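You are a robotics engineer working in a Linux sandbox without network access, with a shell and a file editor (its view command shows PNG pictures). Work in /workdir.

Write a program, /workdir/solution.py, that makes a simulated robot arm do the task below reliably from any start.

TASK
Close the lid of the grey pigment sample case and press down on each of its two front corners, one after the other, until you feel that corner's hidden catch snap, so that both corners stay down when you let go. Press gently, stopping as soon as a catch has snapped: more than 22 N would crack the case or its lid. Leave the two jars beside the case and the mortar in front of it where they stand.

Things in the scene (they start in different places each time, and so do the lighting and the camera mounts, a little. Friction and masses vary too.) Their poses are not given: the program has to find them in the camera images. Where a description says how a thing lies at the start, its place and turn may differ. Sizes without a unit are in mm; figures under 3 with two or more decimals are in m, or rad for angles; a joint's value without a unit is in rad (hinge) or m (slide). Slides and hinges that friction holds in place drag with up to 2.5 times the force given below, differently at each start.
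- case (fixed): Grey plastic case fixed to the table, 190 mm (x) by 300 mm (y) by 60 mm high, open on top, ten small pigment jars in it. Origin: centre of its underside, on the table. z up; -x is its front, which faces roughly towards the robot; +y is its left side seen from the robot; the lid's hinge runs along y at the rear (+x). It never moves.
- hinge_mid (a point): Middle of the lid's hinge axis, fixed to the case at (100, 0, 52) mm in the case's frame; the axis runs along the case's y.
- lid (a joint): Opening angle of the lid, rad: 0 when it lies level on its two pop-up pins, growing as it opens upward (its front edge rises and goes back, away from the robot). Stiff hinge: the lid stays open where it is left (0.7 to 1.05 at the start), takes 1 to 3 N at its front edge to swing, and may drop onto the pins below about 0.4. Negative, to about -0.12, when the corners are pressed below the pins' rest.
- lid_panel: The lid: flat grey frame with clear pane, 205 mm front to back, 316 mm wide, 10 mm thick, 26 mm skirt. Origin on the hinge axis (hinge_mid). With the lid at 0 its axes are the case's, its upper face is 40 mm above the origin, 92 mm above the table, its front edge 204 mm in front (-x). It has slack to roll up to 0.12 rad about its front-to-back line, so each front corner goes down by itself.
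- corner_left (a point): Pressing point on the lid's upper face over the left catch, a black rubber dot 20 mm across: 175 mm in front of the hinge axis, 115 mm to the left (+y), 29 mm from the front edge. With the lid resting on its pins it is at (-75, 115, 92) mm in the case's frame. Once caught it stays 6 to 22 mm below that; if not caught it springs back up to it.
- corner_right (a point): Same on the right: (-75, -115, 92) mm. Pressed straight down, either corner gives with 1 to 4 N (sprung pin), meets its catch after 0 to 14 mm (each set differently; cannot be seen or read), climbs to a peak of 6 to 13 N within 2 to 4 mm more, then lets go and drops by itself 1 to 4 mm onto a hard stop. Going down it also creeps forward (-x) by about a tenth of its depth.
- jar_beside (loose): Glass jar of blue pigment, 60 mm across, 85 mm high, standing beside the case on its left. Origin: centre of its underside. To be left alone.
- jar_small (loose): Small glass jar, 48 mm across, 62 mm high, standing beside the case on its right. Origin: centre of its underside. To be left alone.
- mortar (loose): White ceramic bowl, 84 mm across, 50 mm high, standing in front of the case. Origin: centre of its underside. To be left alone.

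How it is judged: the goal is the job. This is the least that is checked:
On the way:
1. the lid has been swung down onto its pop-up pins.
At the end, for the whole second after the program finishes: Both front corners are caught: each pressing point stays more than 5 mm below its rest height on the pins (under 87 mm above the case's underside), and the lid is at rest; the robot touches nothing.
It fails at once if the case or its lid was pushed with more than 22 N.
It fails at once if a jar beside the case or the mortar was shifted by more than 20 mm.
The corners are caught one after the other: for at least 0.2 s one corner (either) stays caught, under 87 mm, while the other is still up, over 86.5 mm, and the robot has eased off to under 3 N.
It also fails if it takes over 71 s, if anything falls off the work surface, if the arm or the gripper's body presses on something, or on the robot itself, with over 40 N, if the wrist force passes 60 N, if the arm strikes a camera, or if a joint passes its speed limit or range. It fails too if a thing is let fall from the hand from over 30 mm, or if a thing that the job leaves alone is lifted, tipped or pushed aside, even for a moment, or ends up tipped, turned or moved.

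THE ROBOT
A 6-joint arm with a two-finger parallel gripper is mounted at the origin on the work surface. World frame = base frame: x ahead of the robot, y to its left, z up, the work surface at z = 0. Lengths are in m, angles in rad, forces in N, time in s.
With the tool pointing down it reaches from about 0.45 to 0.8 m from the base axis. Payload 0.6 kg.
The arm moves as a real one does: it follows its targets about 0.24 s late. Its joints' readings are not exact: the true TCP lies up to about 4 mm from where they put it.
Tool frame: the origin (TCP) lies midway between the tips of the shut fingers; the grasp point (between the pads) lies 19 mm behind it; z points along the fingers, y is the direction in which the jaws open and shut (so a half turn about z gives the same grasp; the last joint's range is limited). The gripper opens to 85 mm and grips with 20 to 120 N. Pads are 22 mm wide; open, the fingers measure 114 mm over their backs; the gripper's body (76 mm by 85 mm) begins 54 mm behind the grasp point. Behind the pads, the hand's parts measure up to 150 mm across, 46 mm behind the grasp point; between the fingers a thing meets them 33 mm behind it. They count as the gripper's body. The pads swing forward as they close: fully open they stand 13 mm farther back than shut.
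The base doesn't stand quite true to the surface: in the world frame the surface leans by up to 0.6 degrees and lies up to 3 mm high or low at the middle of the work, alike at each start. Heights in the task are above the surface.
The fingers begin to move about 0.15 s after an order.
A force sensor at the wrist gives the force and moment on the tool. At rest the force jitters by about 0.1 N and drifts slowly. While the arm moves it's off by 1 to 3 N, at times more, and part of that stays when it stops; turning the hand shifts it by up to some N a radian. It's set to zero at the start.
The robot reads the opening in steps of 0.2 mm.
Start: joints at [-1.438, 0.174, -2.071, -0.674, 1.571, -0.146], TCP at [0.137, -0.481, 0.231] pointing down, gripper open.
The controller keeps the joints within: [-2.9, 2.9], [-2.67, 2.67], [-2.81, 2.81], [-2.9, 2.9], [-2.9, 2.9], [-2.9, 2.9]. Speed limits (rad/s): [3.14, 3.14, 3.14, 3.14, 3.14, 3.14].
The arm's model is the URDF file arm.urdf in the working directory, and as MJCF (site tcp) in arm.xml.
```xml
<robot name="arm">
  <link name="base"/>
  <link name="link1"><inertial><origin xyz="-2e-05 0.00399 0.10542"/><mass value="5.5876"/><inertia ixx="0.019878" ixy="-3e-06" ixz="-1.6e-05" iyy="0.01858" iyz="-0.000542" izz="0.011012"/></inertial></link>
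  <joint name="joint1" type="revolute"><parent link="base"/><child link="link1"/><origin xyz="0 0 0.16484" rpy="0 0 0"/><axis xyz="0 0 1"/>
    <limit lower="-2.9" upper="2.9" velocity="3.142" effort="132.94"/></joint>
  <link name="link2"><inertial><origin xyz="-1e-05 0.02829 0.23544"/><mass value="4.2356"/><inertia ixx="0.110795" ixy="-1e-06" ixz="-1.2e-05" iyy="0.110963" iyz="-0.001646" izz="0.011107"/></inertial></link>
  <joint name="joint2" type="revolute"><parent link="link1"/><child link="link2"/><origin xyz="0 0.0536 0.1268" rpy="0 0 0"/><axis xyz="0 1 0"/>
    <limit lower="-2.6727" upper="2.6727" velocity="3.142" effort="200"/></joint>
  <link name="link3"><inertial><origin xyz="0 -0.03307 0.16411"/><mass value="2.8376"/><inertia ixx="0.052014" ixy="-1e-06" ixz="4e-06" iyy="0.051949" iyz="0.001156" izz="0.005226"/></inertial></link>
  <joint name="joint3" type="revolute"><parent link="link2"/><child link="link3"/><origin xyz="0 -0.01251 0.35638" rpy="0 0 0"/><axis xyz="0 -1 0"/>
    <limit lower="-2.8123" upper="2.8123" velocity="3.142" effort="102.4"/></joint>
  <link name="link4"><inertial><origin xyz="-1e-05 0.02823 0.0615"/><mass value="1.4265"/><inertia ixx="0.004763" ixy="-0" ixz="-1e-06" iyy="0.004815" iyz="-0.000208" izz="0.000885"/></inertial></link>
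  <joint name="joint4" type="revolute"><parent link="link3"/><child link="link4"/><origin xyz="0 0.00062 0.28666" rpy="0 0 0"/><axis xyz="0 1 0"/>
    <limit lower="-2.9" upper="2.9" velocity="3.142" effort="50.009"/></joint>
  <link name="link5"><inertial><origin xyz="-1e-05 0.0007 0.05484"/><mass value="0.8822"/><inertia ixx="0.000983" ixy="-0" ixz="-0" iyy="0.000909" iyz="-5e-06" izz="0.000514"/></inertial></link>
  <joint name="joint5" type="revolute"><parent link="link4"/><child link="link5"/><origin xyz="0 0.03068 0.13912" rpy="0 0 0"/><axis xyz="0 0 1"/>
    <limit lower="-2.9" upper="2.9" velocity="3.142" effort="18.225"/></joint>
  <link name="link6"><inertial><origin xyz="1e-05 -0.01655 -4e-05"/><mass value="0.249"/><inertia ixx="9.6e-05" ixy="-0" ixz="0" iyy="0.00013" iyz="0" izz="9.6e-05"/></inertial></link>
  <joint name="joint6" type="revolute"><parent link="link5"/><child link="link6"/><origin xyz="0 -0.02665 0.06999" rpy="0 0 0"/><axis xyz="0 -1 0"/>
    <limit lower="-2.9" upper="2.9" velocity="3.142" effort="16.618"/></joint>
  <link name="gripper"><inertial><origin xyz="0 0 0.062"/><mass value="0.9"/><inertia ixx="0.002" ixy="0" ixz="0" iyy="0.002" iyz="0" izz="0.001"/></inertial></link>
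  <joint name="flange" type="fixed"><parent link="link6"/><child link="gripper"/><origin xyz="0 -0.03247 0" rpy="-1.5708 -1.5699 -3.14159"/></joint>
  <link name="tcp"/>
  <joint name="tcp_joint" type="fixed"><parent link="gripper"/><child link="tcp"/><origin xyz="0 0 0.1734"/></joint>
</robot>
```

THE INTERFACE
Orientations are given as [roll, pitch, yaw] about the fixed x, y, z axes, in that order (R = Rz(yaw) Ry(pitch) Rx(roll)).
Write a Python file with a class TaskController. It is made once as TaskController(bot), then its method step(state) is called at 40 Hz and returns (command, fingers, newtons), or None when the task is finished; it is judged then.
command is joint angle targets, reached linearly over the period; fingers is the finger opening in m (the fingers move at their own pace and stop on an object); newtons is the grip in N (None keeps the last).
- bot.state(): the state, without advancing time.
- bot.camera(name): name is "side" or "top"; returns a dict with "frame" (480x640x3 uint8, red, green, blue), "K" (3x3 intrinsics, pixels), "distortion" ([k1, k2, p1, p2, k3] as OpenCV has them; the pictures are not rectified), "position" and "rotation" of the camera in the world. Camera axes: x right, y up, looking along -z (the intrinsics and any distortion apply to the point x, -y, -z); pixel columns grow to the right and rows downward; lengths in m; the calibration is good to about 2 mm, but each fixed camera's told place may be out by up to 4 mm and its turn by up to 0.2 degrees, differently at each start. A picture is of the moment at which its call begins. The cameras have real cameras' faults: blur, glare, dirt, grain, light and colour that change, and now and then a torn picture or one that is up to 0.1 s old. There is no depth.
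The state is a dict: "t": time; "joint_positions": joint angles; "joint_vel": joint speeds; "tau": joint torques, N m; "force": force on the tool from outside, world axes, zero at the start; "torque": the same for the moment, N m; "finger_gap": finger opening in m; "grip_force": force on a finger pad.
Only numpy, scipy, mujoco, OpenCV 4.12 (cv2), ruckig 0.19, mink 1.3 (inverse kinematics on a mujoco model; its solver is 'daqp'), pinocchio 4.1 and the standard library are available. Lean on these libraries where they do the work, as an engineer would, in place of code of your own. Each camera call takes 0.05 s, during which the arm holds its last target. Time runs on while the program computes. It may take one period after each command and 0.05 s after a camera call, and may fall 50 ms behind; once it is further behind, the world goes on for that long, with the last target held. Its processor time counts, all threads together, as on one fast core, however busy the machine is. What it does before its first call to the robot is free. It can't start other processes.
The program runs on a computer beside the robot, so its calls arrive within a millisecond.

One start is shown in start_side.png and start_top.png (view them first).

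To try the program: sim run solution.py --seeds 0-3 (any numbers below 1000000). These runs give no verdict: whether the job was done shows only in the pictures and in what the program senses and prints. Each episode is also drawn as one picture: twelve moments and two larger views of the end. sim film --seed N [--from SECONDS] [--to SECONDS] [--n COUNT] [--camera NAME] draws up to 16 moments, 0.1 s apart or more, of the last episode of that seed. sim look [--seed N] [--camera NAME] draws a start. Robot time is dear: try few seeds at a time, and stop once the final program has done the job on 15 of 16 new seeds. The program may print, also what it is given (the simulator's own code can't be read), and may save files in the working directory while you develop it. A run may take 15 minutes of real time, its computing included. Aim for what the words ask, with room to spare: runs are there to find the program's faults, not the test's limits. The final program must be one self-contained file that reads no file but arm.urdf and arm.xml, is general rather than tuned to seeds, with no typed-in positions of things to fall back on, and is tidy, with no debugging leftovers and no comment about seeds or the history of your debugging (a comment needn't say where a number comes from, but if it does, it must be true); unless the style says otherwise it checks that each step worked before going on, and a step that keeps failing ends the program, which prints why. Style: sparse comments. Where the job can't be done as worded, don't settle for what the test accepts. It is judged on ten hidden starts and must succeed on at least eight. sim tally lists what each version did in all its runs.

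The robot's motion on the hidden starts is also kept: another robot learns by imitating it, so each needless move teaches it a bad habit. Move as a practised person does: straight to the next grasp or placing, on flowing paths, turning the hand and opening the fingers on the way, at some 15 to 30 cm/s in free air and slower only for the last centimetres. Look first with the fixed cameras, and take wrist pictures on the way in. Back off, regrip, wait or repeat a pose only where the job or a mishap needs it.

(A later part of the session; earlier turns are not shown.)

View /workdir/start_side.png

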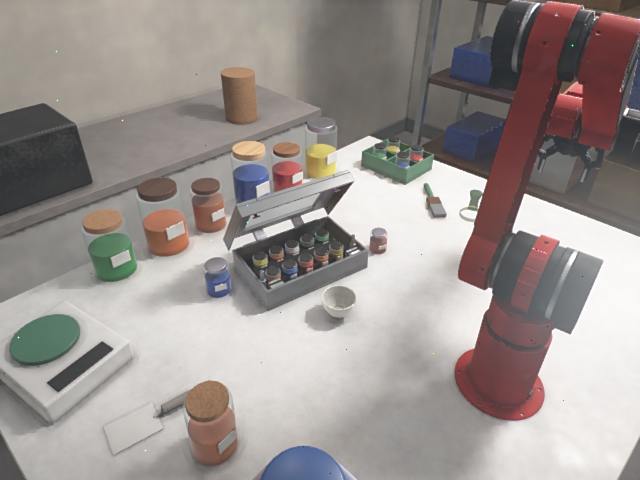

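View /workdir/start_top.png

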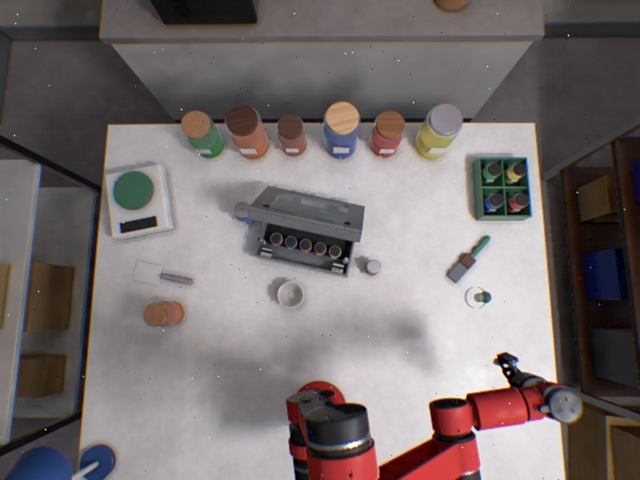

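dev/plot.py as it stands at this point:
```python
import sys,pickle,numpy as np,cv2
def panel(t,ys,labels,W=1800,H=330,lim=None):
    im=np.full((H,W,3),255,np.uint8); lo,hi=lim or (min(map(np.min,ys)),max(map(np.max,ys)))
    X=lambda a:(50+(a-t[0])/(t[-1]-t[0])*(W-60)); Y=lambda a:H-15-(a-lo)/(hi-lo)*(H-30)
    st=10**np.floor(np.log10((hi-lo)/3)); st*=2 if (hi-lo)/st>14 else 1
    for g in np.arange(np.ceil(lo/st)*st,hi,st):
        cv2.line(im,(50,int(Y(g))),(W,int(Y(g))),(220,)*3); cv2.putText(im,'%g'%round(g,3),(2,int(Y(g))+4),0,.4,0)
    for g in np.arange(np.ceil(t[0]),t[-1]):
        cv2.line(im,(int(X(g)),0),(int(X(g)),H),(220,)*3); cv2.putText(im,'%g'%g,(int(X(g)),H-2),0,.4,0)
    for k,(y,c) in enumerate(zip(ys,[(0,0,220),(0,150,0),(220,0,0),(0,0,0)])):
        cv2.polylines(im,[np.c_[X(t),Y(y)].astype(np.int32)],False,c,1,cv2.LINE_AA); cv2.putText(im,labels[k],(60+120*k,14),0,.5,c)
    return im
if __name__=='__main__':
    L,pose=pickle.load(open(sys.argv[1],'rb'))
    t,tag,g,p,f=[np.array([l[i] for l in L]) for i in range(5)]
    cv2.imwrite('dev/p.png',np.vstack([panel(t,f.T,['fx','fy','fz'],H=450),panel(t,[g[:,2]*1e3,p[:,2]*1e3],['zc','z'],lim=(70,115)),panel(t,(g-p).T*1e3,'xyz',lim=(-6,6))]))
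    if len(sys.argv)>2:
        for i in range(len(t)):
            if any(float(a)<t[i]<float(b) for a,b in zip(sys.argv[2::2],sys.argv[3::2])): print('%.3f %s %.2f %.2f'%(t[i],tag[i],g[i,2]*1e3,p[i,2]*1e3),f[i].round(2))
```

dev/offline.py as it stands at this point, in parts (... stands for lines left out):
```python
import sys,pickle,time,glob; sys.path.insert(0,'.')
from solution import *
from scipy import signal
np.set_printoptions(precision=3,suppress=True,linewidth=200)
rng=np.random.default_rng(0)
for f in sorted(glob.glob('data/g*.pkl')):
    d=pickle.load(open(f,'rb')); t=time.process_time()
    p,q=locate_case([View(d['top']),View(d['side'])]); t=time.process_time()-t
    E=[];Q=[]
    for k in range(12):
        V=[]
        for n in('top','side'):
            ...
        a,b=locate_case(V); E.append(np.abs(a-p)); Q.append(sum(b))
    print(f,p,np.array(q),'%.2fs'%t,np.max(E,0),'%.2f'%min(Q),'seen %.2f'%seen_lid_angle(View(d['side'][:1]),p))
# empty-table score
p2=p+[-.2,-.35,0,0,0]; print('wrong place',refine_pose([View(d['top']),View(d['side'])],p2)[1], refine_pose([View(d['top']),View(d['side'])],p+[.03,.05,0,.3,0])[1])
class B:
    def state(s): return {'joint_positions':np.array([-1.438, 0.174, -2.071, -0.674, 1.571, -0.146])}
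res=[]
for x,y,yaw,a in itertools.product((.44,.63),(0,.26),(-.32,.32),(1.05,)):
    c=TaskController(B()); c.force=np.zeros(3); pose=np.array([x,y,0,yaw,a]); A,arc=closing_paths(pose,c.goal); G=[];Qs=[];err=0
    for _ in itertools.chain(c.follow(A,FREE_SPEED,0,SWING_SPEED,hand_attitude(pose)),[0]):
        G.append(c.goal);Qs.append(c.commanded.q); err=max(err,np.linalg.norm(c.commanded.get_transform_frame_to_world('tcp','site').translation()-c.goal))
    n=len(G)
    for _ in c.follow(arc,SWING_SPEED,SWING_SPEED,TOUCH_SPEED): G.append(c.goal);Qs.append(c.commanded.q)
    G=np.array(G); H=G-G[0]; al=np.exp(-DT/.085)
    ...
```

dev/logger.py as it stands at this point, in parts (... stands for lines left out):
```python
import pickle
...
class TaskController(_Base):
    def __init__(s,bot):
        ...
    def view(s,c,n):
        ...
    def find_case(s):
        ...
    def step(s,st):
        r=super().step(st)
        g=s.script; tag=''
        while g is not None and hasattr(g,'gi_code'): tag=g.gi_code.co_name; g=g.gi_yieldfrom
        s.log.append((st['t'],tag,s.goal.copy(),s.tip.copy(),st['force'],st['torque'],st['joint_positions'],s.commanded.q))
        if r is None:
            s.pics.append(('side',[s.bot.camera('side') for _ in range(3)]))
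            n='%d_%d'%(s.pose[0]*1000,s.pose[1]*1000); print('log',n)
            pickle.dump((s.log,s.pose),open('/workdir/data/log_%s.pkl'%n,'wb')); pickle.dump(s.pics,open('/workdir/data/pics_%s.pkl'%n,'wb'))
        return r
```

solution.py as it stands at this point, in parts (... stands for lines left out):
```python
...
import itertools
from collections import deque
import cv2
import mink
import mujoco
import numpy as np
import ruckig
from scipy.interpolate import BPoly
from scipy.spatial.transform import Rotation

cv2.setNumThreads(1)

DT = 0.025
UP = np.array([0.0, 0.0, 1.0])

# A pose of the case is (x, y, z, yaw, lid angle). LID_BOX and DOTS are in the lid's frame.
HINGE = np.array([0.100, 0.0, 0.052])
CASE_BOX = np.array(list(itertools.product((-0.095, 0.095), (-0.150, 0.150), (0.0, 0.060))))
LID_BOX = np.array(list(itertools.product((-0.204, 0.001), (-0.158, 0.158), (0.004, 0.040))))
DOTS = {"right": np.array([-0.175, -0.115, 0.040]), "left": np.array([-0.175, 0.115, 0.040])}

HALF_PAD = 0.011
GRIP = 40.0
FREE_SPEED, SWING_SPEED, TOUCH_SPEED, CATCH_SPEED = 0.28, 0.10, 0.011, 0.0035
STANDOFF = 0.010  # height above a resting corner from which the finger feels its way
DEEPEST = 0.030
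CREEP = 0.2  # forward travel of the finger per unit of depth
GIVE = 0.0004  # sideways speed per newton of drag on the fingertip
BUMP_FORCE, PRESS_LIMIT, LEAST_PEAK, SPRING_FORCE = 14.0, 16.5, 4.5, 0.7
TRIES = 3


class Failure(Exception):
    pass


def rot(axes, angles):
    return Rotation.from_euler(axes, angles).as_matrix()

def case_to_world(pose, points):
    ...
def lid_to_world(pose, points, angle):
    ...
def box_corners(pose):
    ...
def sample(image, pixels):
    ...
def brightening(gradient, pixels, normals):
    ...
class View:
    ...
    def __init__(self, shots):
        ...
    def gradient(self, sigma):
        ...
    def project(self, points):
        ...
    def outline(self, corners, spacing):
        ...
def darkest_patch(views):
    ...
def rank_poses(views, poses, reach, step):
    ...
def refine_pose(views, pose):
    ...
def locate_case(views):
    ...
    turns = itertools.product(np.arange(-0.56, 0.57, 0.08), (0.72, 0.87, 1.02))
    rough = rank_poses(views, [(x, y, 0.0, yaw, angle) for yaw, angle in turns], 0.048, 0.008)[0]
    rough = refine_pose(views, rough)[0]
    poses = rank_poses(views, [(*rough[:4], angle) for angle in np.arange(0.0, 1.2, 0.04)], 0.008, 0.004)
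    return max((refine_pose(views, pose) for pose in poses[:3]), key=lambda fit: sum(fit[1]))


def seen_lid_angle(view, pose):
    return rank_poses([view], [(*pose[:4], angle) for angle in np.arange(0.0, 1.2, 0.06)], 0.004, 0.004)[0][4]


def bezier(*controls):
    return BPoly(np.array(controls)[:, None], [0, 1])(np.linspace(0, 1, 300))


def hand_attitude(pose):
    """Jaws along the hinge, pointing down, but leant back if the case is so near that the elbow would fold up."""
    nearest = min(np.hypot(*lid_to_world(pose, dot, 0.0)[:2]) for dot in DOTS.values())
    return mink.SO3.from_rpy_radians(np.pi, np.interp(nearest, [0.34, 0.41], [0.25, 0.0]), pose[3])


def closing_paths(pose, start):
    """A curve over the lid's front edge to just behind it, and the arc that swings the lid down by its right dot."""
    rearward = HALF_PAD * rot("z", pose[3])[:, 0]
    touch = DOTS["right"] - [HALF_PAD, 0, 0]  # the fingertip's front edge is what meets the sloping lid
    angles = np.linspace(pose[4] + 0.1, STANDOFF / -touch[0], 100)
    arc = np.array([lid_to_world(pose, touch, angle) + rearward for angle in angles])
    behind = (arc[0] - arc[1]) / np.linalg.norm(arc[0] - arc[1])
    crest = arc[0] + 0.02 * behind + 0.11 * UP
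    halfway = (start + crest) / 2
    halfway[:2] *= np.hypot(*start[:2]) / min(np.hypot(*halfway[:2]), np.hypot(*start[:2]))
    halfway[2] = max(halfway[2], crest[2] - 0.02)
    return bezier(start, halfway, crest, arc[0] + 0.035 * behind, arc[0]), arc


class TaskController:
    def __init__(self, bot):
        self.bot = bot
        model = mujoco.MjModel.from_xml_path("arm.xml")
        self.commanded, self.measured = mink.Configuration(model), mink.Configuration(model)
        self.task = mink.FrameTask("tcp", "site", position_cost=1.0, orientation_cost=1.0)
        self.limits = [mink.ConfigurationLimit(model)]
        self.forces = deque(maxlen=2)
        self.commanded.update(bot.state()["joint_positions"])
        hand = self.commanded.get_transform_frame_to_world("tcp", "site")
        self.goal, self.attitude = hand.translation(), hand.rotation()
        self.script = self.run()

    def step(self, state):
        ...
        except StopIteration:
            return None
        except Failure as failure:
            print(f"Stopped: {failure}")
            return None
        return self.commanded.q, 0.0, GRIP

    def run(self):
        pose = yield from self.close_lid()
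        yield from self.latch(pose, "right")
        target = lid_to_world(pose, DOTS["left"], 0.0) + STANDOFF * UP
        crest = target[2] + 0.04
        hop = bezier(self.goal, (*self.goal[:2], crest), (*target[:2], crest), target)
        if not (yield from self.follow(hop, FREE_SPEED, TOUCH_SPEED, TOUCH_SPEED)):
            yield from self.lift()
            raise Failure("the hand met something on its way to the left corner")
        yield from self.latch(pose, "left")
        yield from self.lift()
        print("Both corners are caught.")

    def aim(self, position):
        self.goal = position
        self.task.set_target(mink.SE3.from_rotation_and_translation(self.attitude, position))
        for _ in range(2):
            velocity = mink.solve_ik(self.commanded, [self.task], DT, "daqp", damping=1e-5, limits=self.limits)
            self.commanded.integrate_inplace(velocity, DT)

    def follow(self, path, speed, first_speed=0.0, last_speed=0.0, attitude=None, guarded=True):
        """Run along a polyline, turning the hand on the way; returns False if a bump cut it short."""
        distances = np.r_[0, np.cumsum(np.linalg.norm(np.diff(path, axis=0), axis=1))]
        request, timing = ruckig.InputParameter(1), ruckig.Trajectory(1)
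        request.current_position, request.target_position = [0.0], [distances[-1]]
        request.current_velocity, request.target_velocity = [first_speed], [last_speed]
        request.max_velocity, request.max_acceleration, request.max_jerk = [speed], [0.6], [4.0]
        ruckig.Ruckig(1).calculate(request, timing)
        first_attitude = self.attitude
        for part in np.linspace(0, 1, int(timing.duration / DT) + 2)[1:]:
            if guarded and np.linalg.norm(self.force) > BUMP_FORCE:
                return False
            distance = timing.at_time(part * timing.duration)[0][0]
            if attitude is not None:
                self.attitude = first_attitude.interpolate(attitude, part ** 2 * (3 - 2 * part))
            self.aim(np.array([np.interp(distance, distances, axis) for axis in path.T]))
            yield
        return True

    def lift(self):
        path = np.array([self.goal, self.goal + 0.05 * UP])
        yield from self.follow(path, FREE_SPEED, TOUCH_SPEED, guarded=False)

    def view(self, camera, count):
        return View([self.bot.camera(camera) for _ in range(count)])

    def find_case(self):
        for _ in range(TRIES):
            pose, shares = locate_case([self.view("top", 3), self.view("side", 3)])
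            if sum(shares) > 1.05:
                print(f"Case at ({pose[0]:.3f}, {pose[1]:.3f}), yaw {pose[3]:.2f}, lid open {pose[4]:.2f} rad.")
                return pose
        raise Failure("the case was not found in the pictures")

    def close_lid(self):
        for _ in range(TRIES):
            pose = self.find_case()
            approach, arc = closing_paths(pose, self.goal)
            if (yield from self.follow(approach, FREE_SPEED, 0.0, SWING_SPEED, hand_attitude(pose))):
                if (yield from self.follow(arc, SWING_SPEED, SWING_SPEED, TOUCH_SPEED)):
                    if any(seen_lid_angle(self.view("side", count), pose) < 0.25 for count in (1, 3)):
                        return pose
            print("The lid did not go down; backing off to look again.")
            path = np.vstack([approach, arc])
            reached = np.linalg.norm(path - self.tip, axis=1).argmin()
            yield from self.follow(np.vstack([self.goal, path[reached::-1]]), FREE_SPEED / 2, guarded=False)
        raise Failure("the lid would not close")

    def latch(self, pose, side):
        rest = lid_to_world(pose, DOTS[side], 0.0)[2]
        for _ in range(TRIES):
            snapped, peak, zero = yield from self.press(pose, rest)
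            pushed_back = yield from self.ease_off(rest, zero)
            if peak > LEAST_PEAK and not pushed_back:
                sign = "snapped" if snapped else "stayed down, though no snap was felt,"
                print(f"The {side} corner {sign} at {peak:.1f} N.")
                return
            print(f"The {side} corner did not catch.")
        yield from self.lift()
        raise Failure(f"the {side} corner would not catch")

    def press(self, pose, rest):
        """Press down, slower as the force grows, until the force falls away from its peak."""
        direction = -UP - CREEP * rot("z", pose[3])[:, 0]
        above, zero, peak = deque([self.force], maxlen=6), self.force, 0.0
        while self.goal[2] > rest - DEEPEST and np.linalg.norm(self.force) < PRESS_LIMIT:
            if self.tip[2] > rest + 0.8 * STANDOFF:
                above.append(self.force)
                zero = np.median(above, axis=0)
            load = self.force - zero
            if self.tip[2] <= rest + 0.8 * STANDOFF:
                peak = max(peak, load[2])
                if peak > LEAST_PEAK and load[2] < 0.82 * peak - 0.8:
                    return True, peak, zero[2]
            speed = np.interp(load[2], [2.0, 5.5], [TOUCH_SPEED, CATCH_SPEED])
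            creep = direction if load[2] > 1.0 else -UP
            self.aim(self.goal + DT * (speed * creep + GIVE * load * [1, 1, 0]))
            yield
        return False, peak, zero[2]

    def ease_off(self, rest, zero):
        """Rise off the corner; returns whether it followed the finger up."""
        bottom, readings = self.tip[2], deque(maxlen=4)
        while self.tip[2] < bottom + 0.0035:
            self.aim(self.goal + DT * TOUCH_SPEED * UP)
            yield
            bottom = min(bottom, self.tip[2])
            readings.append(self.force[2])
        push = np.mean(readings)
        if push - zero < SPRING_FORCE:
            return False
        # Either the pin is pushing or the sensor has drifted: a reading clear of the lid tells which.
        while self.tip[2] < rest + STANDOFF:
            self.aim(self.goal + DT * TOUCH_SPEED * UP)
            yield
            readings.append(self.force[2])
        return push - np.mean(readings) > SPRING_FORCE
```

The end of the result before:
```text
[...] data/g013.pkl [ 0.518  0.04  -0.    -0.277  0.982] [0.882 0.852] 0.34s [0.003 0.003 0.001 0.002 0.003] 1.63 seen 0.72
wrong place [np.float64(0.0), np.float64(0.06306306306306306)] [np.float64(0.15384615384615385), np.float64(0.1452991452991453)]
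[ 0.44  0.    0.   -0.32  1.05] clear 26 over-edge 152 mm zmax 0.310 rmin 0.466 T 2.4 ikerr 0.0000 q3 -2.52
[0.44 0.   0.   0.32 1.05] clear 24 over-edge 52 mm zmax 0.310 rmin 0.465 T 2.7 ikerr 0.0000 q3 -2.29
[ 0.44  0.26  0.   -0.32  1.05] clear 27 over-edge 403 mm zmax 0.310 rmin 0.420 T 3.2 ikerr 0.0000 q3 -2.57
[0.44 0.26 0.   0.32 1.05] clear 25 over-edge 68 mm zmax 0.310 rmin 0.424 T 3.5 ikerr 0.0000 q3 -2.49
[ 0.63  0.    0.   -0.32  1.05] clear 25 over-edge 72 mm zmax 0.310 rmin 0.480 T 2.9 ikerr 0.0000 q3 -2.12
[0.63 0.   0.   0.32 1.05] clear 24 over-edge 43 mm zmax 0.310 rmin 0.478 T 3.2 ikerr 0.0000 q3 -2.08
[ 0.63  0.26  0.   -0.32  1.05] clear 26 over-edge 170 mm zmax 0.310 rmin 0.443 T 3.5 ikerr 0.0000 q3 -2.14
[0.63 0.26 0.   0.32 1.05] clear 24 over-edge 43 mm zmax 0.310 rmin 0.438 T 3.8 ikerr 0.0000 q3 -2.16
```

```bash
cd /workdir; sed -i 's/sum(shares) > 1.05/sum(shares) > 0.9/' solution.py; cat solution.py dev/logger.py > dev/exp1.py; sim run dev/exp1.py --seeds 10-11;  sim run dev/exp1.py --seeds 5
cat > dev/plot2.py <<'E'
import sys; sys.path.insert(0,'dev')
from plot import *
P=[]
for n in sys.argv[1:]:
    L,pose=pickle.load(open(n,'rb'))
    t,tag,g,p,f=[np.array([l[i] for l in L]) for i in range(5)]
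    P.append(panel(t,list(f.T)+[np.clip((p[:,2]-pose[2]-.092)*500,-10,15)],['fx','fy','fz','z/2mm '+n],H=1300//max(3,len(sys.argv)-1),lim=(-10,17)))
cv2.imwrite('dev/p.png',np.vstack(P))
E
python dev/plot2.py $(ls -t data/log_*|head -3)
```

View /workdir/dev/p.png

```text
seed 10: ran (14.56 s, 0.33 s of it while the program computed)
  peaks (forces smoothed over 0.04 s; joint_speed as a share of its limit): {'wrist_N': 14.59, 'joint_speed': 0.18}
  printed:
    Case at (0.559, -0.160), yaw -0.21, lid open 1.01 rad.
    The right corner snapped at 12.1 N.
    The left corner snapped at 14.3 N.
    Both corners are caught.
    log 558_-159
seed 11: ran (25.95 s, 0.38 s of it while the program computed)
  peaks (forces smoothed over 0.04 s; joint_speed as a share of its limit): {'wrist_N': 1.85, 'joint_speed': 0.19}
  printed:
    Case at (0.489, -0.160), yaw 0.13, lid open 0.97 rad.
    The lid did not go down; backing off to look again.
    Case at (0.488, -0.159), yaw 0.14, lid open 0.16 rad.
    The lid did not go down; backing off to look again.
    Case at (0.488, -0.160), yaw 0.14, lid open 0.15 rad.
    The lid did not go down; backing off to look again.
    Stopped: the lid would not close
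    log 487_-159
seed 10 drawn, picture: /workdir/pics/film_17_10.png
seed 11 drawn, picture: /workdir/pics/film_17_11.png
2 run
seed 5: ran (14.51 s, 0.06 s of it while the program computed)
  peaks (forces smoothed over 0.04 s; joint_speed as a share of its limit): {'wrist_N': 16.54, 'joint_speed': 0.2}
  printed:
    Case at (0.507, 0.127), yaw -0.13, lid open 0.88 rad.
    The right corner snapped at 12.5 N.
    The left corner stayed down, though no snap was felt, at 16.0 N.
    Both corners are caught.
    log 507_126
seed 5 drawn, picture: /workdir/pics/film_18_5.png
1 run
```

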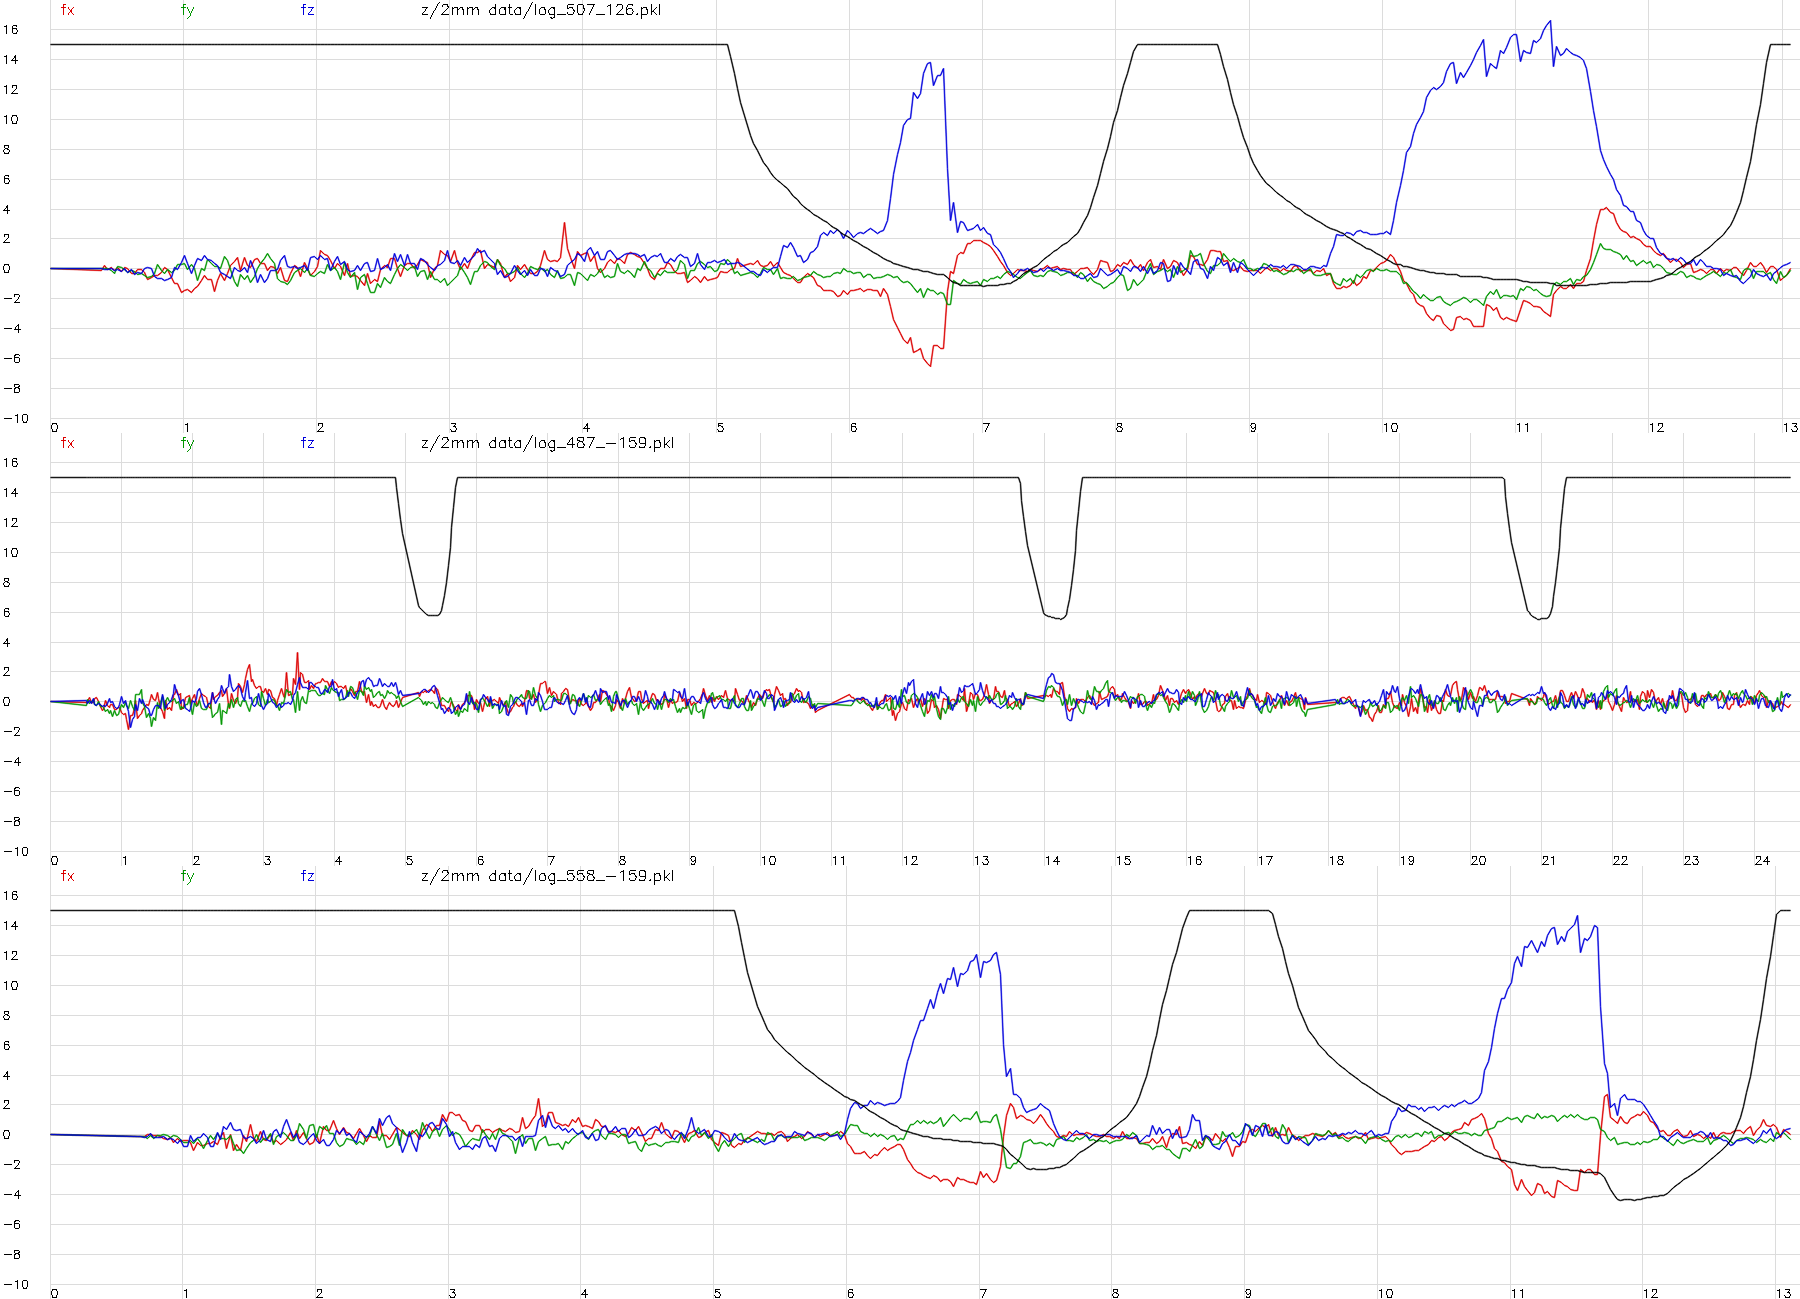

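```bash
cd /workdir; python - <<'E'
import pickle,numpy as np,cv2,sys
sys.path.insert(0,'.')
from solution import *
np.set_printoptions(precision=2,suppress=True,linewidth=200)
T=[]
for n in('487_-159','507_126','558_-159'):
    P=pickle.load(open('data/pics_%s.pkl'%n,'rb')); L,pose=pickle.load(open('data/log_%s.pkl'%n,'rb'))
    row=[]
    for c,sh in (P[2],P[-1]):
        v=View(sh); im=cv2.undistort(sh[0]['frame'],v.K,sh[0]['distortion'])[...,::-1]
        u=v.project(pose[:3]+[0,0,.08]); k=4.5;M=np.array([[k,0,450-k*u[0]],[0,k,220-k*u[1]]])
        im=cv2.warpAffine(im,M,(900,440),flags=cv2.INTER_CUBIC)
        C=box_corners(np.r_[pose[:4],0]); w,_=v.outline(C,4)
        for a in v.project(w@C): cv2.circle(im,tuple(np.round(M@np.r_[a,1]).astype(int)),1,(0,0,255),-1)
        row.append(im); print(n,seen_lid_angle(v,pose))
    T.append(np.hstack(row))
cv2.imwrite('dev/z.png',np.vstack(T))
L,pose=pickle.load(open('data/log_507_126.pkl','rb'));R=rot('z',pose[3]);o=lid_to_world(pose,DOTS['left'],0)
for l in L:
    if 9.5<l[0]<12.5 and round(l[0]/.025)%2==0: print('%.2f'%l[0],l[1],(l[2]-o)@R*1e3,(l[3]-o)@R*1e3,l[4]@R,l[5]@R)
E
```

View /workdir/dev/z.png

```text
487_-159 0.48
487_-159 0.48
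507_126 0.24
507_126 0.0
558_-159 0.18
558_-159 0.24
9.51 press [-0.   -0.02  3.4 ] [ 0.25 -0.12  6.48] [-0.04 -0.47  0.1 ] [-0.01 -0.    0.01]
9.56 press [-0.   -0.02  2.85] [ 0.32 -0.02  5.94] [ 0.04 -0.36  0.22] [-0.01  0.    0.01]
9.61 press [-0.01 -0.02  2.3 ] [0.41 0.09 5.45] [-0.3  -0.38  1.01] [-0.03  0.05 -0.  ]
9.66 press [-0.13 -0.04  1.75] [0.52 0.18 5.08] [-1.18 -1.16  2.29] [-0.16  0.23  0.01]
9.71 press [-0.26 -0.06  1.21] [0.65 0.3  4.66] [-1.08 -0.8   2.22] [-0.15  0.26  0.01]
9.76 press [-0.39 -0.07  0.68] [0.62 0.32 4.1 ] [-1.03 -0.81  2.37] [-0.11  0.2   0.01]
9.81 press [-0.51 -0.08  0.15] [0.57 0.35 3.55] [-1.04 -0.54  2.53] [-0.07  0.16  0.  ]
9.86 press [-0.63 -0.09 -0.36] [0.53 0.35 3.  ] [-0.44 -0.45  2.42] [-0.05  0.11 -0.01]
9.91 press [-0.74 -0.09 -0.88] [0.49 0.38 2.51] [-0.13 -0.08  2.31] [-0.01  0.04  0.01]
9.96 press [-0.85 -0.09 -1.42] [0.43 0.38 1.99] [0.06 0.   2.33] [ 0.02 -0.03 -0.  ]
10.01 press [-0.95 -0.09 -1.94] [0.36 0.39 1.48] [ 0.45 -0.03  2.33] [ 0.06 -0.1   0.01]
10.06 press [-1.04 -0.08 -2.47] [0.29 0.37 0.97] [ 0.97 -0.06  2.32] [ 0.1  -0.16 -0.  ]
10.11 press [-1.11 -0.08 -2.89] [0.3  0.41 0.59] [ 0.36 -0.13  4.45] [-0.   -0.04 -0.01]
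10.16 press [-1.15 -0.09 -3.1 ] [0.35 0.44 0.35] [-0.66 -1.06  6.58] [-0.15  0.1  -0.01]
10.21 press [-1.21 -0.11 -3.28] [0.4  0.52 0.11] [-1.32 -1.46  8.2 ] [-0.22  0.23  0.01]
10.26 press [-1.27 -0.14 -3.45] [ 0.5   0.58 -0.1 ] [-1.99 -1.97  9.65] [-0.34  0.36 -0.  ]
10.31 press [-1.35 -0.18 -3.63] [ 0.55  0.62 -0.3 ] [-2.31 -2.03 10.52] [-0.37  0.4  -0.  ]
10.36 press [-1.44 -0.22 -3.8 ] [ 0.58  0.67 -0.45] [-3.06 -2.55 11.92] [-0.47  0.58 -0.01]
10.41 press [-1.53 -0.26 -3.98] [ 0.62  0.72 -0.59] [-2.87 -2.34 12.02] [-0.45  0.5  -0.02]
10.46 press [-1.63 -0.31 -4.15] [ 0.65  0.75 -0.69] [-3.33 -2.63 12.46] [-0.47  0.61 -0.  ]
10.51 press [-1.73 -0.36 -4.33] [ 0.69  0.79 -0.75] [-3.78 -2.99 13.78] [-0.56  0.7  -0.03]
10.56 press [-1.84 -0.41 -4.5 ] [ 0.67  0.79 -0.84] [-2.95 -2.6  12.41] [-0.46  0.55 -0.01]
10.61 press [-1.93 -0.46 -4.68] [ 0.69  0.82 -1.  ] [-3.13 -2.33 12.79] [-0.44  0.55 -0.01]
10.66 press [-2.03 -0.5  -4.85] [ 0.68  0.82 -1.08] [-3.15 -2.67 13.62] [-0.48  0.6  -0.01]
10.71 press [-2.13 -0.55 -5.03] [ 0.69  0.85 -1.1 ] [-3.56 -2.57 14.48] [-0.49  0.62 -0.02]
10.76 press [-2.24 -0.6  -5.2 ] [ 0.72  0.87 -1.11] [-3.54 -2.94 15.38] [-0.54  0.67 -0.02]
10.81 press [-2.32 -0.64 -5.38] [ 0.67  0.87 -1.33] [-2.32 -1.82 13.72] [-0.35  0.43 -0.01]
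10.86 press [-2.41 -0.68 -5.55] [ 0.68  0.86 -1.4 ] [-2.37 -1.75 13.44] [-0.34  0.44 -0.01]
10.91 press [-2.5  -0.72 -5.73] [ 0.69  0.88 -1.45] [-3.13 -2.23 14.41] [-0.39  0.51 -0.01]
10.96 press [-2.59 -0.76 -5.9 ] [ 0.71  0.89 -1.48] [-3.14 -2.26 15.52] [-0.44  0.56 -0.03]
11.01 press [-2.69 -0.8  -6.08] [ 0.71  0.91 -1.51] [-3.26 -2.51 15.71] [-0.46  0.6  -0.  ]
11.06 press [-2.78 -0.83 -6.25] [ 0.67  0.91 -1.72] [-1.89 -1.7  14.6 ] [-0.27  0.32 -0.02]
11.11 press [-2.85 -0.86 -6.43] [ 0.66  0.91 -1.8 ] [-2.13 -1.52 14.41] [-0.25  0.33 -0.01]
11.16 press [-2.93 -0.89 -6.6 ] [ 0.69  0.93 -1.83] [-2.33 -1.72 15.16] [-0.36  0.42  0.  ]
11.21 press [-3.01 -0.92 -6.78] [ 0.7   0.94 -1.87] [-2.6  -2.18 15.96] [-0.38  0.47 -0.02]
11.26 ease_off [-3.06 -0.94 -6.59] [ 0.69  0.95 -1.93] [-2.9  -2.23 16.63] [-0.42  0.49 -0.02]
11.31 ease_off [-3.06 -0.94 -6.04] [ 0.66  0.95 -2.19] [-1.32 -1.1  14.87] [-0.2   0.17 -0.  ]
11.36 ease_off [-3.06 -0.94 -5.49] [ 0.67  0.97 -2.25] [-1.2  -1.   14.39] [-0.18  0.15 -0.02]
11.41 ease_off [-3.06 -0.94 -4.94] [ 0.67  0.98 -2.25] [-0.94 -0.76 14.51] [-0.15  0.13 -0.  ]
11.46 ease_off [-3.06 -0.94 -4.39] [ 0.67  0.98 -2.25] [-0.92 -0.83 14.3 ] [-0.14  0.1  -0.01]
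11.51 ease_off [-3.06 -0.94 -3.84] [ 0.65  0.99 -2.25] [-0.76 -0.66 13.95] [-0.11  0.07  0.01]
11.56 ease_off [-3.06 -0.94 -3.29] [ 0.59  0.96 -2.18] [ 0.67  0.06 11.89] [ 0.05 -0.21  0.  ]
11.61 ease_off [-3.06 -0.94 -2.74] [ 0.51  0.9  -2.06] [2.79 1.35 9.54] [ 0.28 -0.58  0.01]
11.66 ease_off [-3.06 -0.94 -2.19] [ 0.37  0.81 -1.92] [3.78 1.86 7.33] [ 0.43 -0.79  0.02]
11.71 ease_off [-3.06 -0.94 -1.64] [-0.03  0.6  -1.89] [3.58 1.78 6.34] [ 0.42 -0.79  0.02]
11.76 ease_off [-3.06 -0.94 -1.09] [-0.46  0.38 -1.85] [2.93 1.49 5.33] [ 0.36 -0.67  0.02]
11.81 ease_off [-3.06 -0.94 -0.54] [-0.9   0.14 -1.81] [2.39 0.96 4.26] [ 0.31 -0.57  0.01]
11.86 ease_off [-3.06 -0.94  0.01] [-1.35 -0.1  -1.76] [2.   0.74 3.81] [ 0.24 -0.48  0.02]
11.91 ease_off [-3.06 -0.94  0.56] [-1.9  -0.41 -1.76] [1.98 0.49 3.23] [ 0.21 -0.43  0.01]
11.96 ease_off [-3.06 -0.94  1.11] [-2.49 -0.74 -1.72] [1.56 0.73 2.53] [ 0.17 -0.35  0.01]
12.01 ease_off [-3.06 -0.94  1.66] [-3.07 -1.04 -1.65] [1.39 0.68 2.06] [ 0.16 -0.29  0.01]
12.06 ease_off [-3.06 -0.94  2.21] [-3.46 -1.26 -1.4 ] [0.94 0.43 1.4 ] [ 0.09 -0.18 -0.01]
12.11 ease_off [-3.06 -0.94  2.76] [-3.79 -1.45 -1.13] [0.99 0.15 0.94] [ 0.05 -0.12 -0.  ]
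12.16 ease_off [-3.06 -0.94  3.31] [-4.02 -1.56 -0.72] [ 0.45 -0.28  0.6 ] [ 0.03 -0.09 -0.  ]
12.21 ease_off [-3.06 -0.94  3.86] [-4.05 -1.59 -0.13] [ 0.64 -0.3   0.5 ] [ 0.01 -0.08  0.01]
12.26 ease_off [-3.06 -0.94  4.41] [-4.13 -1.63  0.46] [ 0.11 -0.27  0.64] [-0.03 -0.02 -0.  ]
12.31 ease_off [-3.06 -0.94  4.96] [-4.18 -1.69  1.03] [ 0.39 -0.4   0.36] [-0.05 -0.06  0.  ]
12.36 follow [-3.06 -0.94  5.59] [-4.22 -1.68  1.61] [-0.08 -0.64  0.19] [-0.06  0.01 -0.  ]
12.41 follow [-3.06 -0.94  6.72] [-4.14 -1.56  2.27] [-0.05 -0.62  0.41] [-0.05  0.02  0.01]
12.46 follow [-3.06 -0.94  8.85] [-3.95 -1.42  3.02] [-0.04 -0.31  0.13] [-0.03  0.   -0.  ]
```

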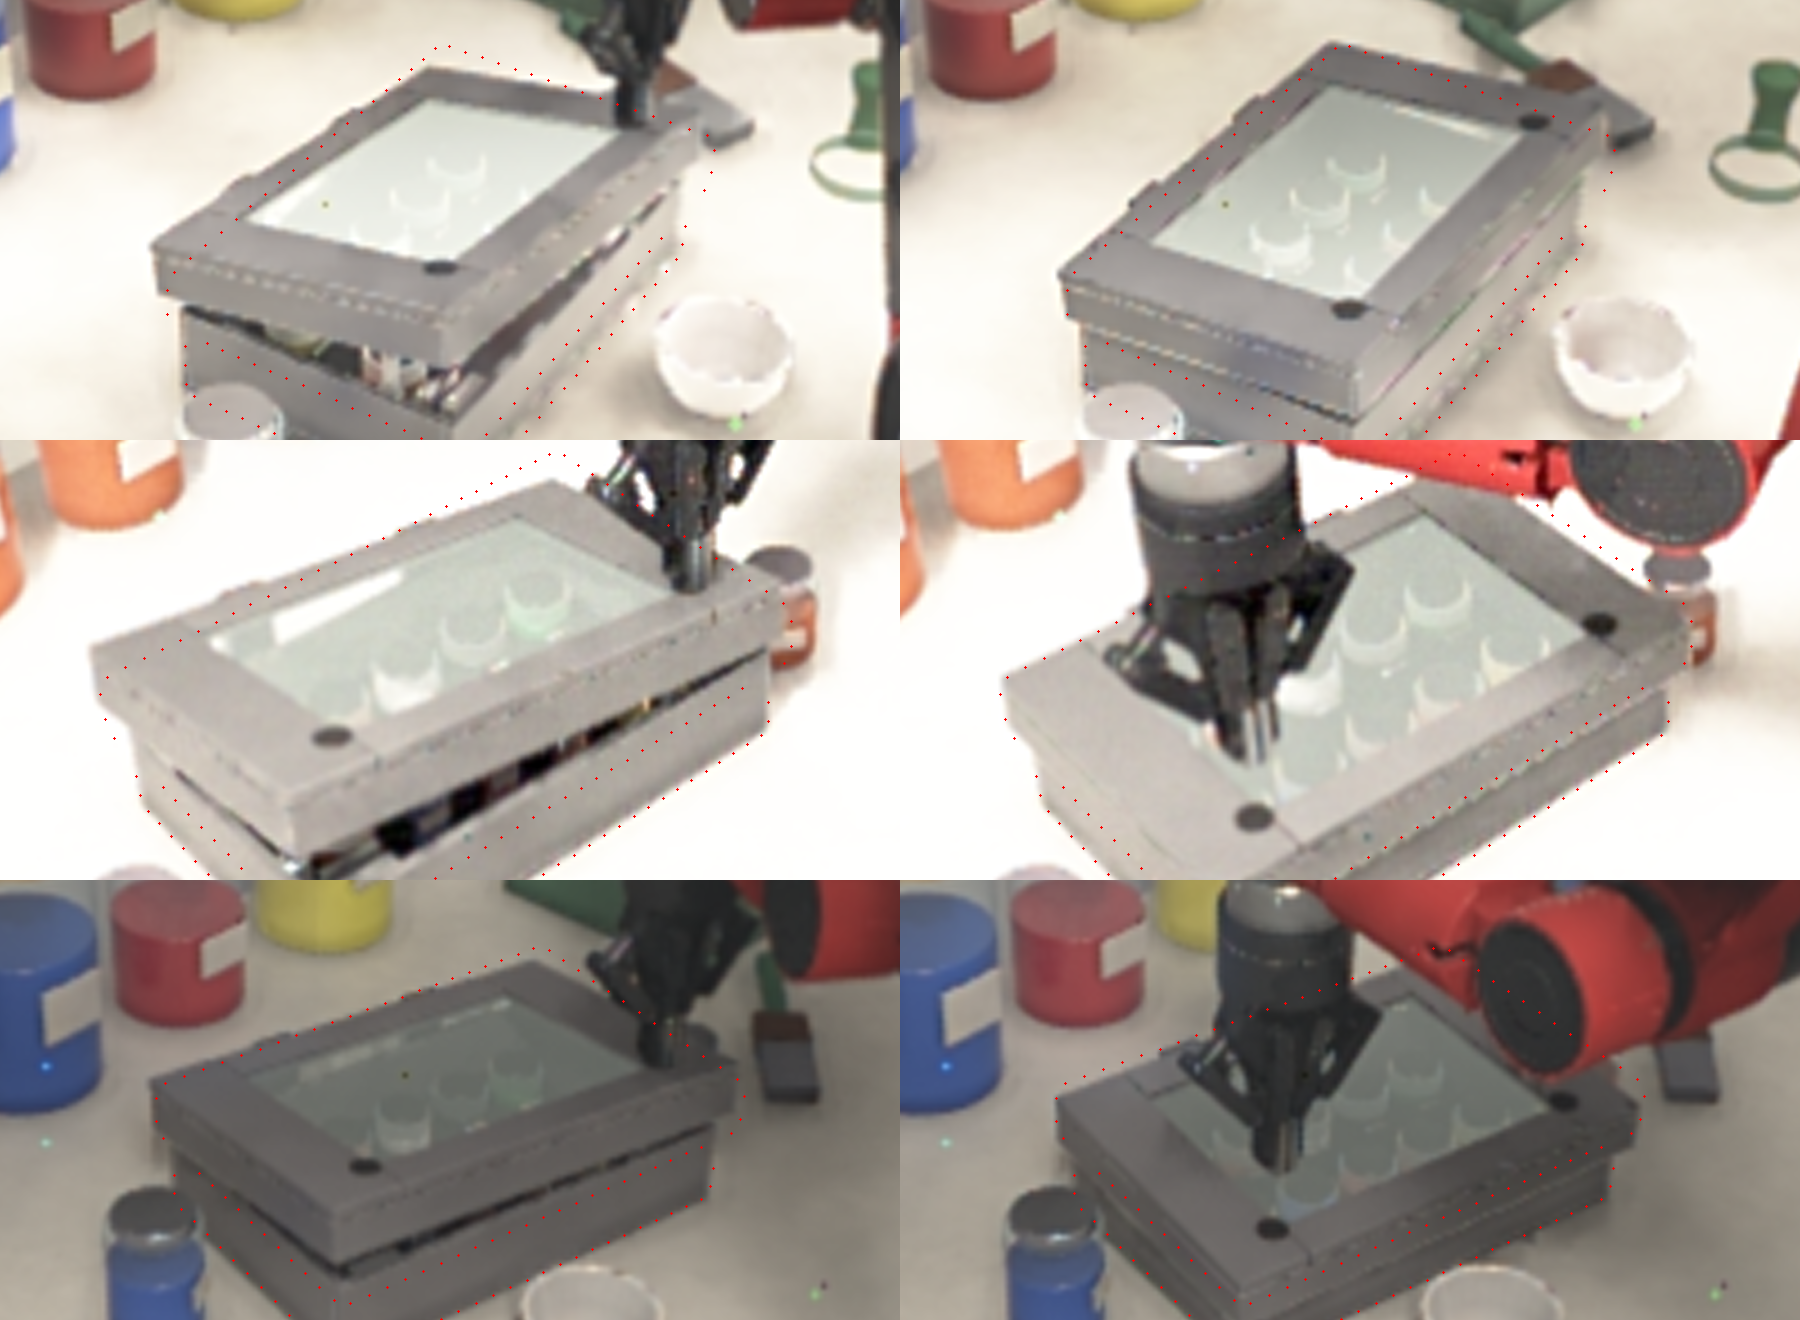

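```bash
cd /workdir; python - <<'E'
s=open('solution.py').read()
def rep(a,b):
    global s
    assert s.count(a)==1,a
    s=s.replace(a,b)
def cut(a,b,new):
    global s
    i=s.index(a); j=s.index(b,i) if b else len(s)
    s=s[:i]+new+s[j:]
cut('# A pose of the case','HINGE =','# A pose of the case is (x, y, z, yaw, lid angle). LID_BOX, SWING_SPOT and PRESS_SPOTS are in the lid\'s frame.\n')
cut('DOTS = {','class Failure','''SWING_SPOT = np.array([-0.186, 0.0, 0.040])  # mid-width, so that the lid comes down without rolling
# On each dot, towards its front and outer rim for leverage.
PRESS_SPOTS = {"right": np.array([-0.180, -0.118, 0.040]), "left": np.array([-0.180, 0.118, 0.040])}

HALF_PAD = 0.011
GRIP = 40.0
FREE_SPEED, SWING_SPEED, TOUCH_SPEED = 0.28, 0.12, 0.011
PRESS_LOADS, PRESS_SPEEDS = (2.5, 6.0, 12.0, 16.0), (TOUCH_SPEED, 0.004, 0.004, 0.002)
SEEN_MARGIN, FELT_MARGIN = 0.014, 0.006  # slow approach above a height that has been seen, or felt
DEEPEST = 0.028
CREEP = 0.2  # forward travel of the finger per unit of depth
GIVE = 0.0007  # sideways speed per newton of drag on the fingertip
TOUCH_FORCE, LEAST_PEAK, BUMP_FORCE, PRESS_LIMIT = 1.2, 5.0, 14.0, 19.0
SNAP_RATIO = 0.6  # a catch judders on its way, but only the snap takes the force below this share of its peak
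TRIES = 3


''')
cut('def seen_lid_angle','def bezier','')
rep("lid_to_world(pose, dot, 0.0)[:2]) for dot in DOTS.values())","lid_to_world(pose, spot, 0.0)[:2]) for spot in PRESS_SPOTS.values())")
cut('''    """A curve over the lid''','    behind =','''    """A curve over the lid's front edge to just behind it, and the arc that swings the lid nearly shut."""
    rearward = HALF_PAD * rot("z", pose[3])[:, 0]  # it is the fingertip's front edge that meets the sloping lid
    angles = np.linspace(pose[4] + 0.1, SEEN_MARGIN / -SWING_SPOT[0], 100)
    arc = np.array([lid_to_world(pose, SWING_SPOT, angle) + rearward for angle in angles])
''')
cut('    def run(self)','    def aim','''    def run(self):
        pose, rest = yield from self.close_lid()
        for side, spot in PRESS_SPOTS.items():
            yield from self.hop(np.r_[lid_to_world(pose, spot, 0.0)[:2], rest + FELT_MARGIN])
            yield from self.latch(side, pose, rest)
        yield from self.rise(rest + 0.05)
        print("Both corners are caught.")

''')
rep("attitude=None, guarded=True","attitude=None, guarded=False")
rep('returns False if a bump cut it short','a guarded move returns False at a bump')
cut('    def lift(self)','    def view','''    def hop(self, target):
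        crest = target[2] + 0.01 + 0.1 * np.linalg.norm(target - self.goal)
        path = bezier(self.goal, (*self.goal[:2], crest), (*target[:2], crest), target)
        yield from self.follow(path, FREE_SPEED, TOUCH_SPEED, TOUCH_SPEED)

    def rise(self, height):
        yield from self.follow(np.array([self.goal, (*self.goal[:2], height)]), FREE_SPEED, TOUCH_SPEED)
        for _ in range(int(1 / DT)):
            if self.tip[2] > height - 0.002:
                return
            yield

''')
cut('    def view','    def find_case','')
rep('locate_case([self.view("top", 3), self.view("side", 3)])','locate_case([View([self.bot.camera(name) for _ in range(3)]) for name in ("top", "side")])')
cut('    def close_lid',None,'''    def close_lid(self):
        """Swing the lid down until its pins are felt; returns the case's pose and the height of the resting lid."""
        for _ in range(TRIES):
            pose = self.find_case()
            rest = lid_to_world(pose, SWING_SPOT, 0.0)[2]
            approach, arc = closing_paths(pose, self.goal)
            if ((yield from self.follow(approach, FREE_SPEED, 0.0, SWING_SPEED, hand_attitude(pose), guarded=True))
                    and (yield from self.follow(arc, SWING_SPEED, SWING_SPEED, TOUCH_SPEED, guarded=True))
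                    and (yield from self.touch(rest + 0.011, rest - 0.010))):
                print("The lid is on its pins.")
                return pose, self.tip[2]
            print("The lid was not felt on its pins; backing off.")
            path = np.vstack([approach, arc])
            reached = np.linalg.norm(path - self.tip, axis=1).argmin()
            yield from self.follow(np.vstack([self.goal, path[reached::-1]]), FREE_SPEED / 2)
        raise Failure("the lid would not close")

    def latch(self, side, pose, rest):
        for attempt in range(TRIES):
            # After a press with no clear snap, a corner that is no longer at its rest height has caught.
            felt = yield from self.touch(rest + 0.003, rest - (0.004 if attempt else DEEPEST))
            if attempt and not felt:
                print(f"The {side} corner stayed down.")
                return
            if felt:
                snapped, peak = yield from self.press(pose, rest - DEEPEST)
                print(f"The {side} corner {'snapped' if snapped else 'gave no snap'} at {peak:.1f} N.")
                if snapped:
                    return
            yield from self.rise(rest + FELT_MARGIN)
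            if not felt:
                raise Failure(f"the {side} corner was not under the finger")
        raise Failure(f"the {side} corner would not catch")

    def touch(self, clear, floor):
        """Sink until the force steps up from what it read above the height `clear`; False if `floor` comes first."""
        readings = deque([self.force], maxlen=8)
        while self.tip[2] > floor:
            if self.tip[2] > clear:
                readings.append(self.force)
            self.zero = np.median(readings, axis=0)
            if self.force[2] - self.zero[2] > (BUMP_FORCE / 4 if self.tip[2] > clear else TOUCH_FORCE):
                return True
            self.aim(self.goal - DT * TOUCH_SPEED * UP)
            yield
        return False

    def press(self, pose, floor):
        """Press, slower as the force grows, until it falls away; returns whether it did, and the peak force."""
        direction = -UP - CREEP * rot("z", pose[3])[:, 0]
        peak = 0.0
        while self.tip[2] > floor:
            load = self.force - self.zero
            peak = max(peak, load[2])
            if peak > LEAST_PEAK and load[2] < SNAP_RATIO * peak:
                return True, peak
            if np.linalg.norm(load) > PRESS_LIMIT:
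                break
            speed = np.interp(load[2], PRESS_LOADS, PRESS_SPEEDS)
            self.aim(self.goal + DT * (speed * direction + GIVE * load * [1, 1, 0]))
            yield
        return False, peak
''')
rep("        self.forces = deque(maxlen=2)\n","        self.forces, self.zero = deque(maxlen=2), np.zeros(3)\n")
open('solution.py','w').write(s)
s=open('dev/offline.py').read().replace("sorted(glob.glob('data/g*.pkl'))","[]").replace("p2=p+","#").replace("(.44,.63),(0,.26),(-.32,.32),(1.05,)","(.46,.62),(-.22,0,.26),(-.32,.32),(.7,1.05,)")
open('dev/offline2.py','w').write(s)
E
OMP_NUM_THREADS=1 python dev/offline2.py
cat > dev/logger.py <<'E'

import pickle
_Base=TaskController
class TaskController(_Base):
    def __init__(s,bot):
        s.log=[]; s.felt=[]; super().__init__(bot)
    def find_case(s):
        s.pose=super().find_case(); return s.pose
    def touch(s,a,b):
        r=yield from super().touch(a,b); s.felt.append(s.tip[2]); return r
    def run(s):
        yield from super().run()
        first=list(s.felt); rest=first[0]
        for side in('left','right'):
            tg=np.r_[lid_to_world(s.pose,PRESS_SPOTS[side],0.)[:2],rest+.006]
            yield from s.hop(tg)
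            while s.tip[2]>rest+.001: s.aim(s.goal-DT*.007*UP); z=s.force[2]; yield
            while s.force[2]-z<1.2 and s.tip[2]>rest-.025: s.aim(s.goal-DT*.007*UP); yield
            print('PROBE',side,'%.1f mm below pins'%((rest-s.tip[2])*1e3))
        print('felt above nominal',np.round((np.array(first)-s.pose[2]-.092)*1e3,1))
        yield from s.rise(rest+.02)
    def step(s,st):
        r=super().step(st)
        g=s.script; tag=''
        while g is not None and hasattr(g,'gi_code'): tag=g.gi_code.co_name; g=g.gi_yieldfrom
        s.log.append((st['t'],tag,s.goal.copy(),s.tip.copy(),st['force'],st['torque'],st['joint_positions'],s.commanded.q))
        if r is None:
            n='%d_%d'%(s.pose[0]*1000,s.pose[1]*1000); print('log',n)
            pickle.dump((s.log,s.pose),open('/workdir/data/log_%s.pkl'%n,'wb'))
        return r
E
```

```text
[ 0.46 -0.22  0.   -0.32  0.7 ] clear 28 over-edge 97 mm zmax 0.295 rmin 0.482 T 2.2 ikerr 0.0000 q3 -2.45
[ 0.46 -0.22  0.   -0.32  1.05] clear 26 over-edge 60 mm zmax 0.310 rmin 0.486 T 2.3 ikerr 0.0000 q3 -2.45
[ 0.46 -0.22  0.    0.32  0.7 ] clear 27 over-edge 107 mm zmax 0.295 rmin 0.479 T 2.2 ikerr 0.0000 q3 -2.28
[ 0.46 -0.22  0.    0.32  1.05] clear 25 over-edge 52 mm zmax 0.310 rmin 0.480 T 2.4 ikerr 0.0000 q3 -2.28
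[ 0.46  0.    0.   -0.32  0.7 ] clear 29 over-edge 235 mm zmax 0.295 rmin 0.440 T 2.8 ikerr 0.0000 q3 -2.42
[ 0.46  0.    0.   -0.32  1.05] clear 27 over-edge 98 mm zmax 0.310 rmin 0.455 T 2.8 ikerr 0.0000 q3 -2.42
[0.46 0.   0.   0.32 0.7 ] clear 27 over-edge 104 mm zmax 0.295 rmin 0.437 T 2.8 ikerr 0.0000 q3 -2.43
[0.46 0.   0.   0.32 1.05] clear 25 over-edge 53 mm zmax 0.310 rmin 0.446 T 3.0 ikerr 0.0000 q3 -2.43
[ 0.46  0.26  0.   -0.32  0.7 ] clear 29 over-edge 530 mm zmax 0.295 rmin 0.401 T 3.6 ikerr 0.0000 q3 -2.24
[ 0.46  0.26  0.   -0.32  1.05] clear 28 over-edge 338 mm zmax 0.310 rmin 0.414 T 3.6 ikerr 0.0000 q3 -2.24
[0.46 0.26 0.   0.32 0.7 ] clear 27 over-edge 128 mm zmax 0.295 rmin 0.399 T 3.6 ikerr 0.0000 q3 -2.38
[0.46 0.26 0.   0.32 1.05] clear 25 over-edge 55 mm zmax 0.310 rmin 0.405 T 3.8 ikerr 0.0000 q3 -2.38
[ 0.62 -0.22  0.   -0.32  0.7 ] clear 27 over-edge 105 mm zmax 0.295 rmin 0.492 T 2.7 ikerr 0.0000 q3 -2.07
[ 0.62 -0.22  0.   -0.32  1.05] clear 25 over-edge 54 mm zmax 0.310 rmin 0.497 T 2.8 ikerr 0.0000 q3 -2.07
[ 0.62 -0.22  0.    0.32  0.7 ] clear 27 over-edge 103 mm zmax 0.295 rmin 0.489 T 2.7 ikerr 0.0000 q3 -2.07
[ 0.62 -0.22  0.    0.32  1.05] clear 24 over-edge 46 mm zmax 0.310 rmin 0.491 T 2.9 ikerr 0.0000 q3 -2.07
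[ 0.62  0.    0.   -0.32  0.7 ] clear 28 over-edge 148 mm zmax 0.295 rmin 0.460 T 3.1 ikerr 0.0000 q3 -2.12
[ 0.62  0.    0.   -0.32  1.05] clear 26 over-edge 58 mm zmax 0.310 rmin 0.464 T 3.2 ikerr 0.0000 q3 -2.10
[0.62 0.   0.   0.32 0.7 ] clear 27 over-edge 102 mm zmax 0.295 rmin 0.457 T 3.1 ikerr 0.0000 q3 -2.12
[0.62 0.   0.   0.32 1.05] clear 24 over-edge 45 mm zmax 0.310 rmin 0.457 T 3.3 ikerr 0.0000 q3 -2.12
[ 0.62  0.26  0.   -0.32  0.7 ] clear 28 over-edge 329 mm zmax 0.295 rmin 0.421 T 3.8 ikerr 0.0000 q3 -2.21
[ 0.62  0.26  0.   -0.32  1.05] clear 26 over-edge 119 mm zmax 0.310 rmin 0.428 T 3.9 ikerr 0.0000 q3 -2.18
[0.62 0.26 0.   0.32 0.7 ] clear 27 over-edge 102 mm zmax 0.295 rmin 0.418 T 3.9 ikerr 0.0000 q3 -2.22
[0.62 0.26 0.   0.32 1.05] clear 24 over-edge 45 mm zmax 0.310 rmin 0.419 T 4.0 ikerr 0.0000 q3 -2.20
```

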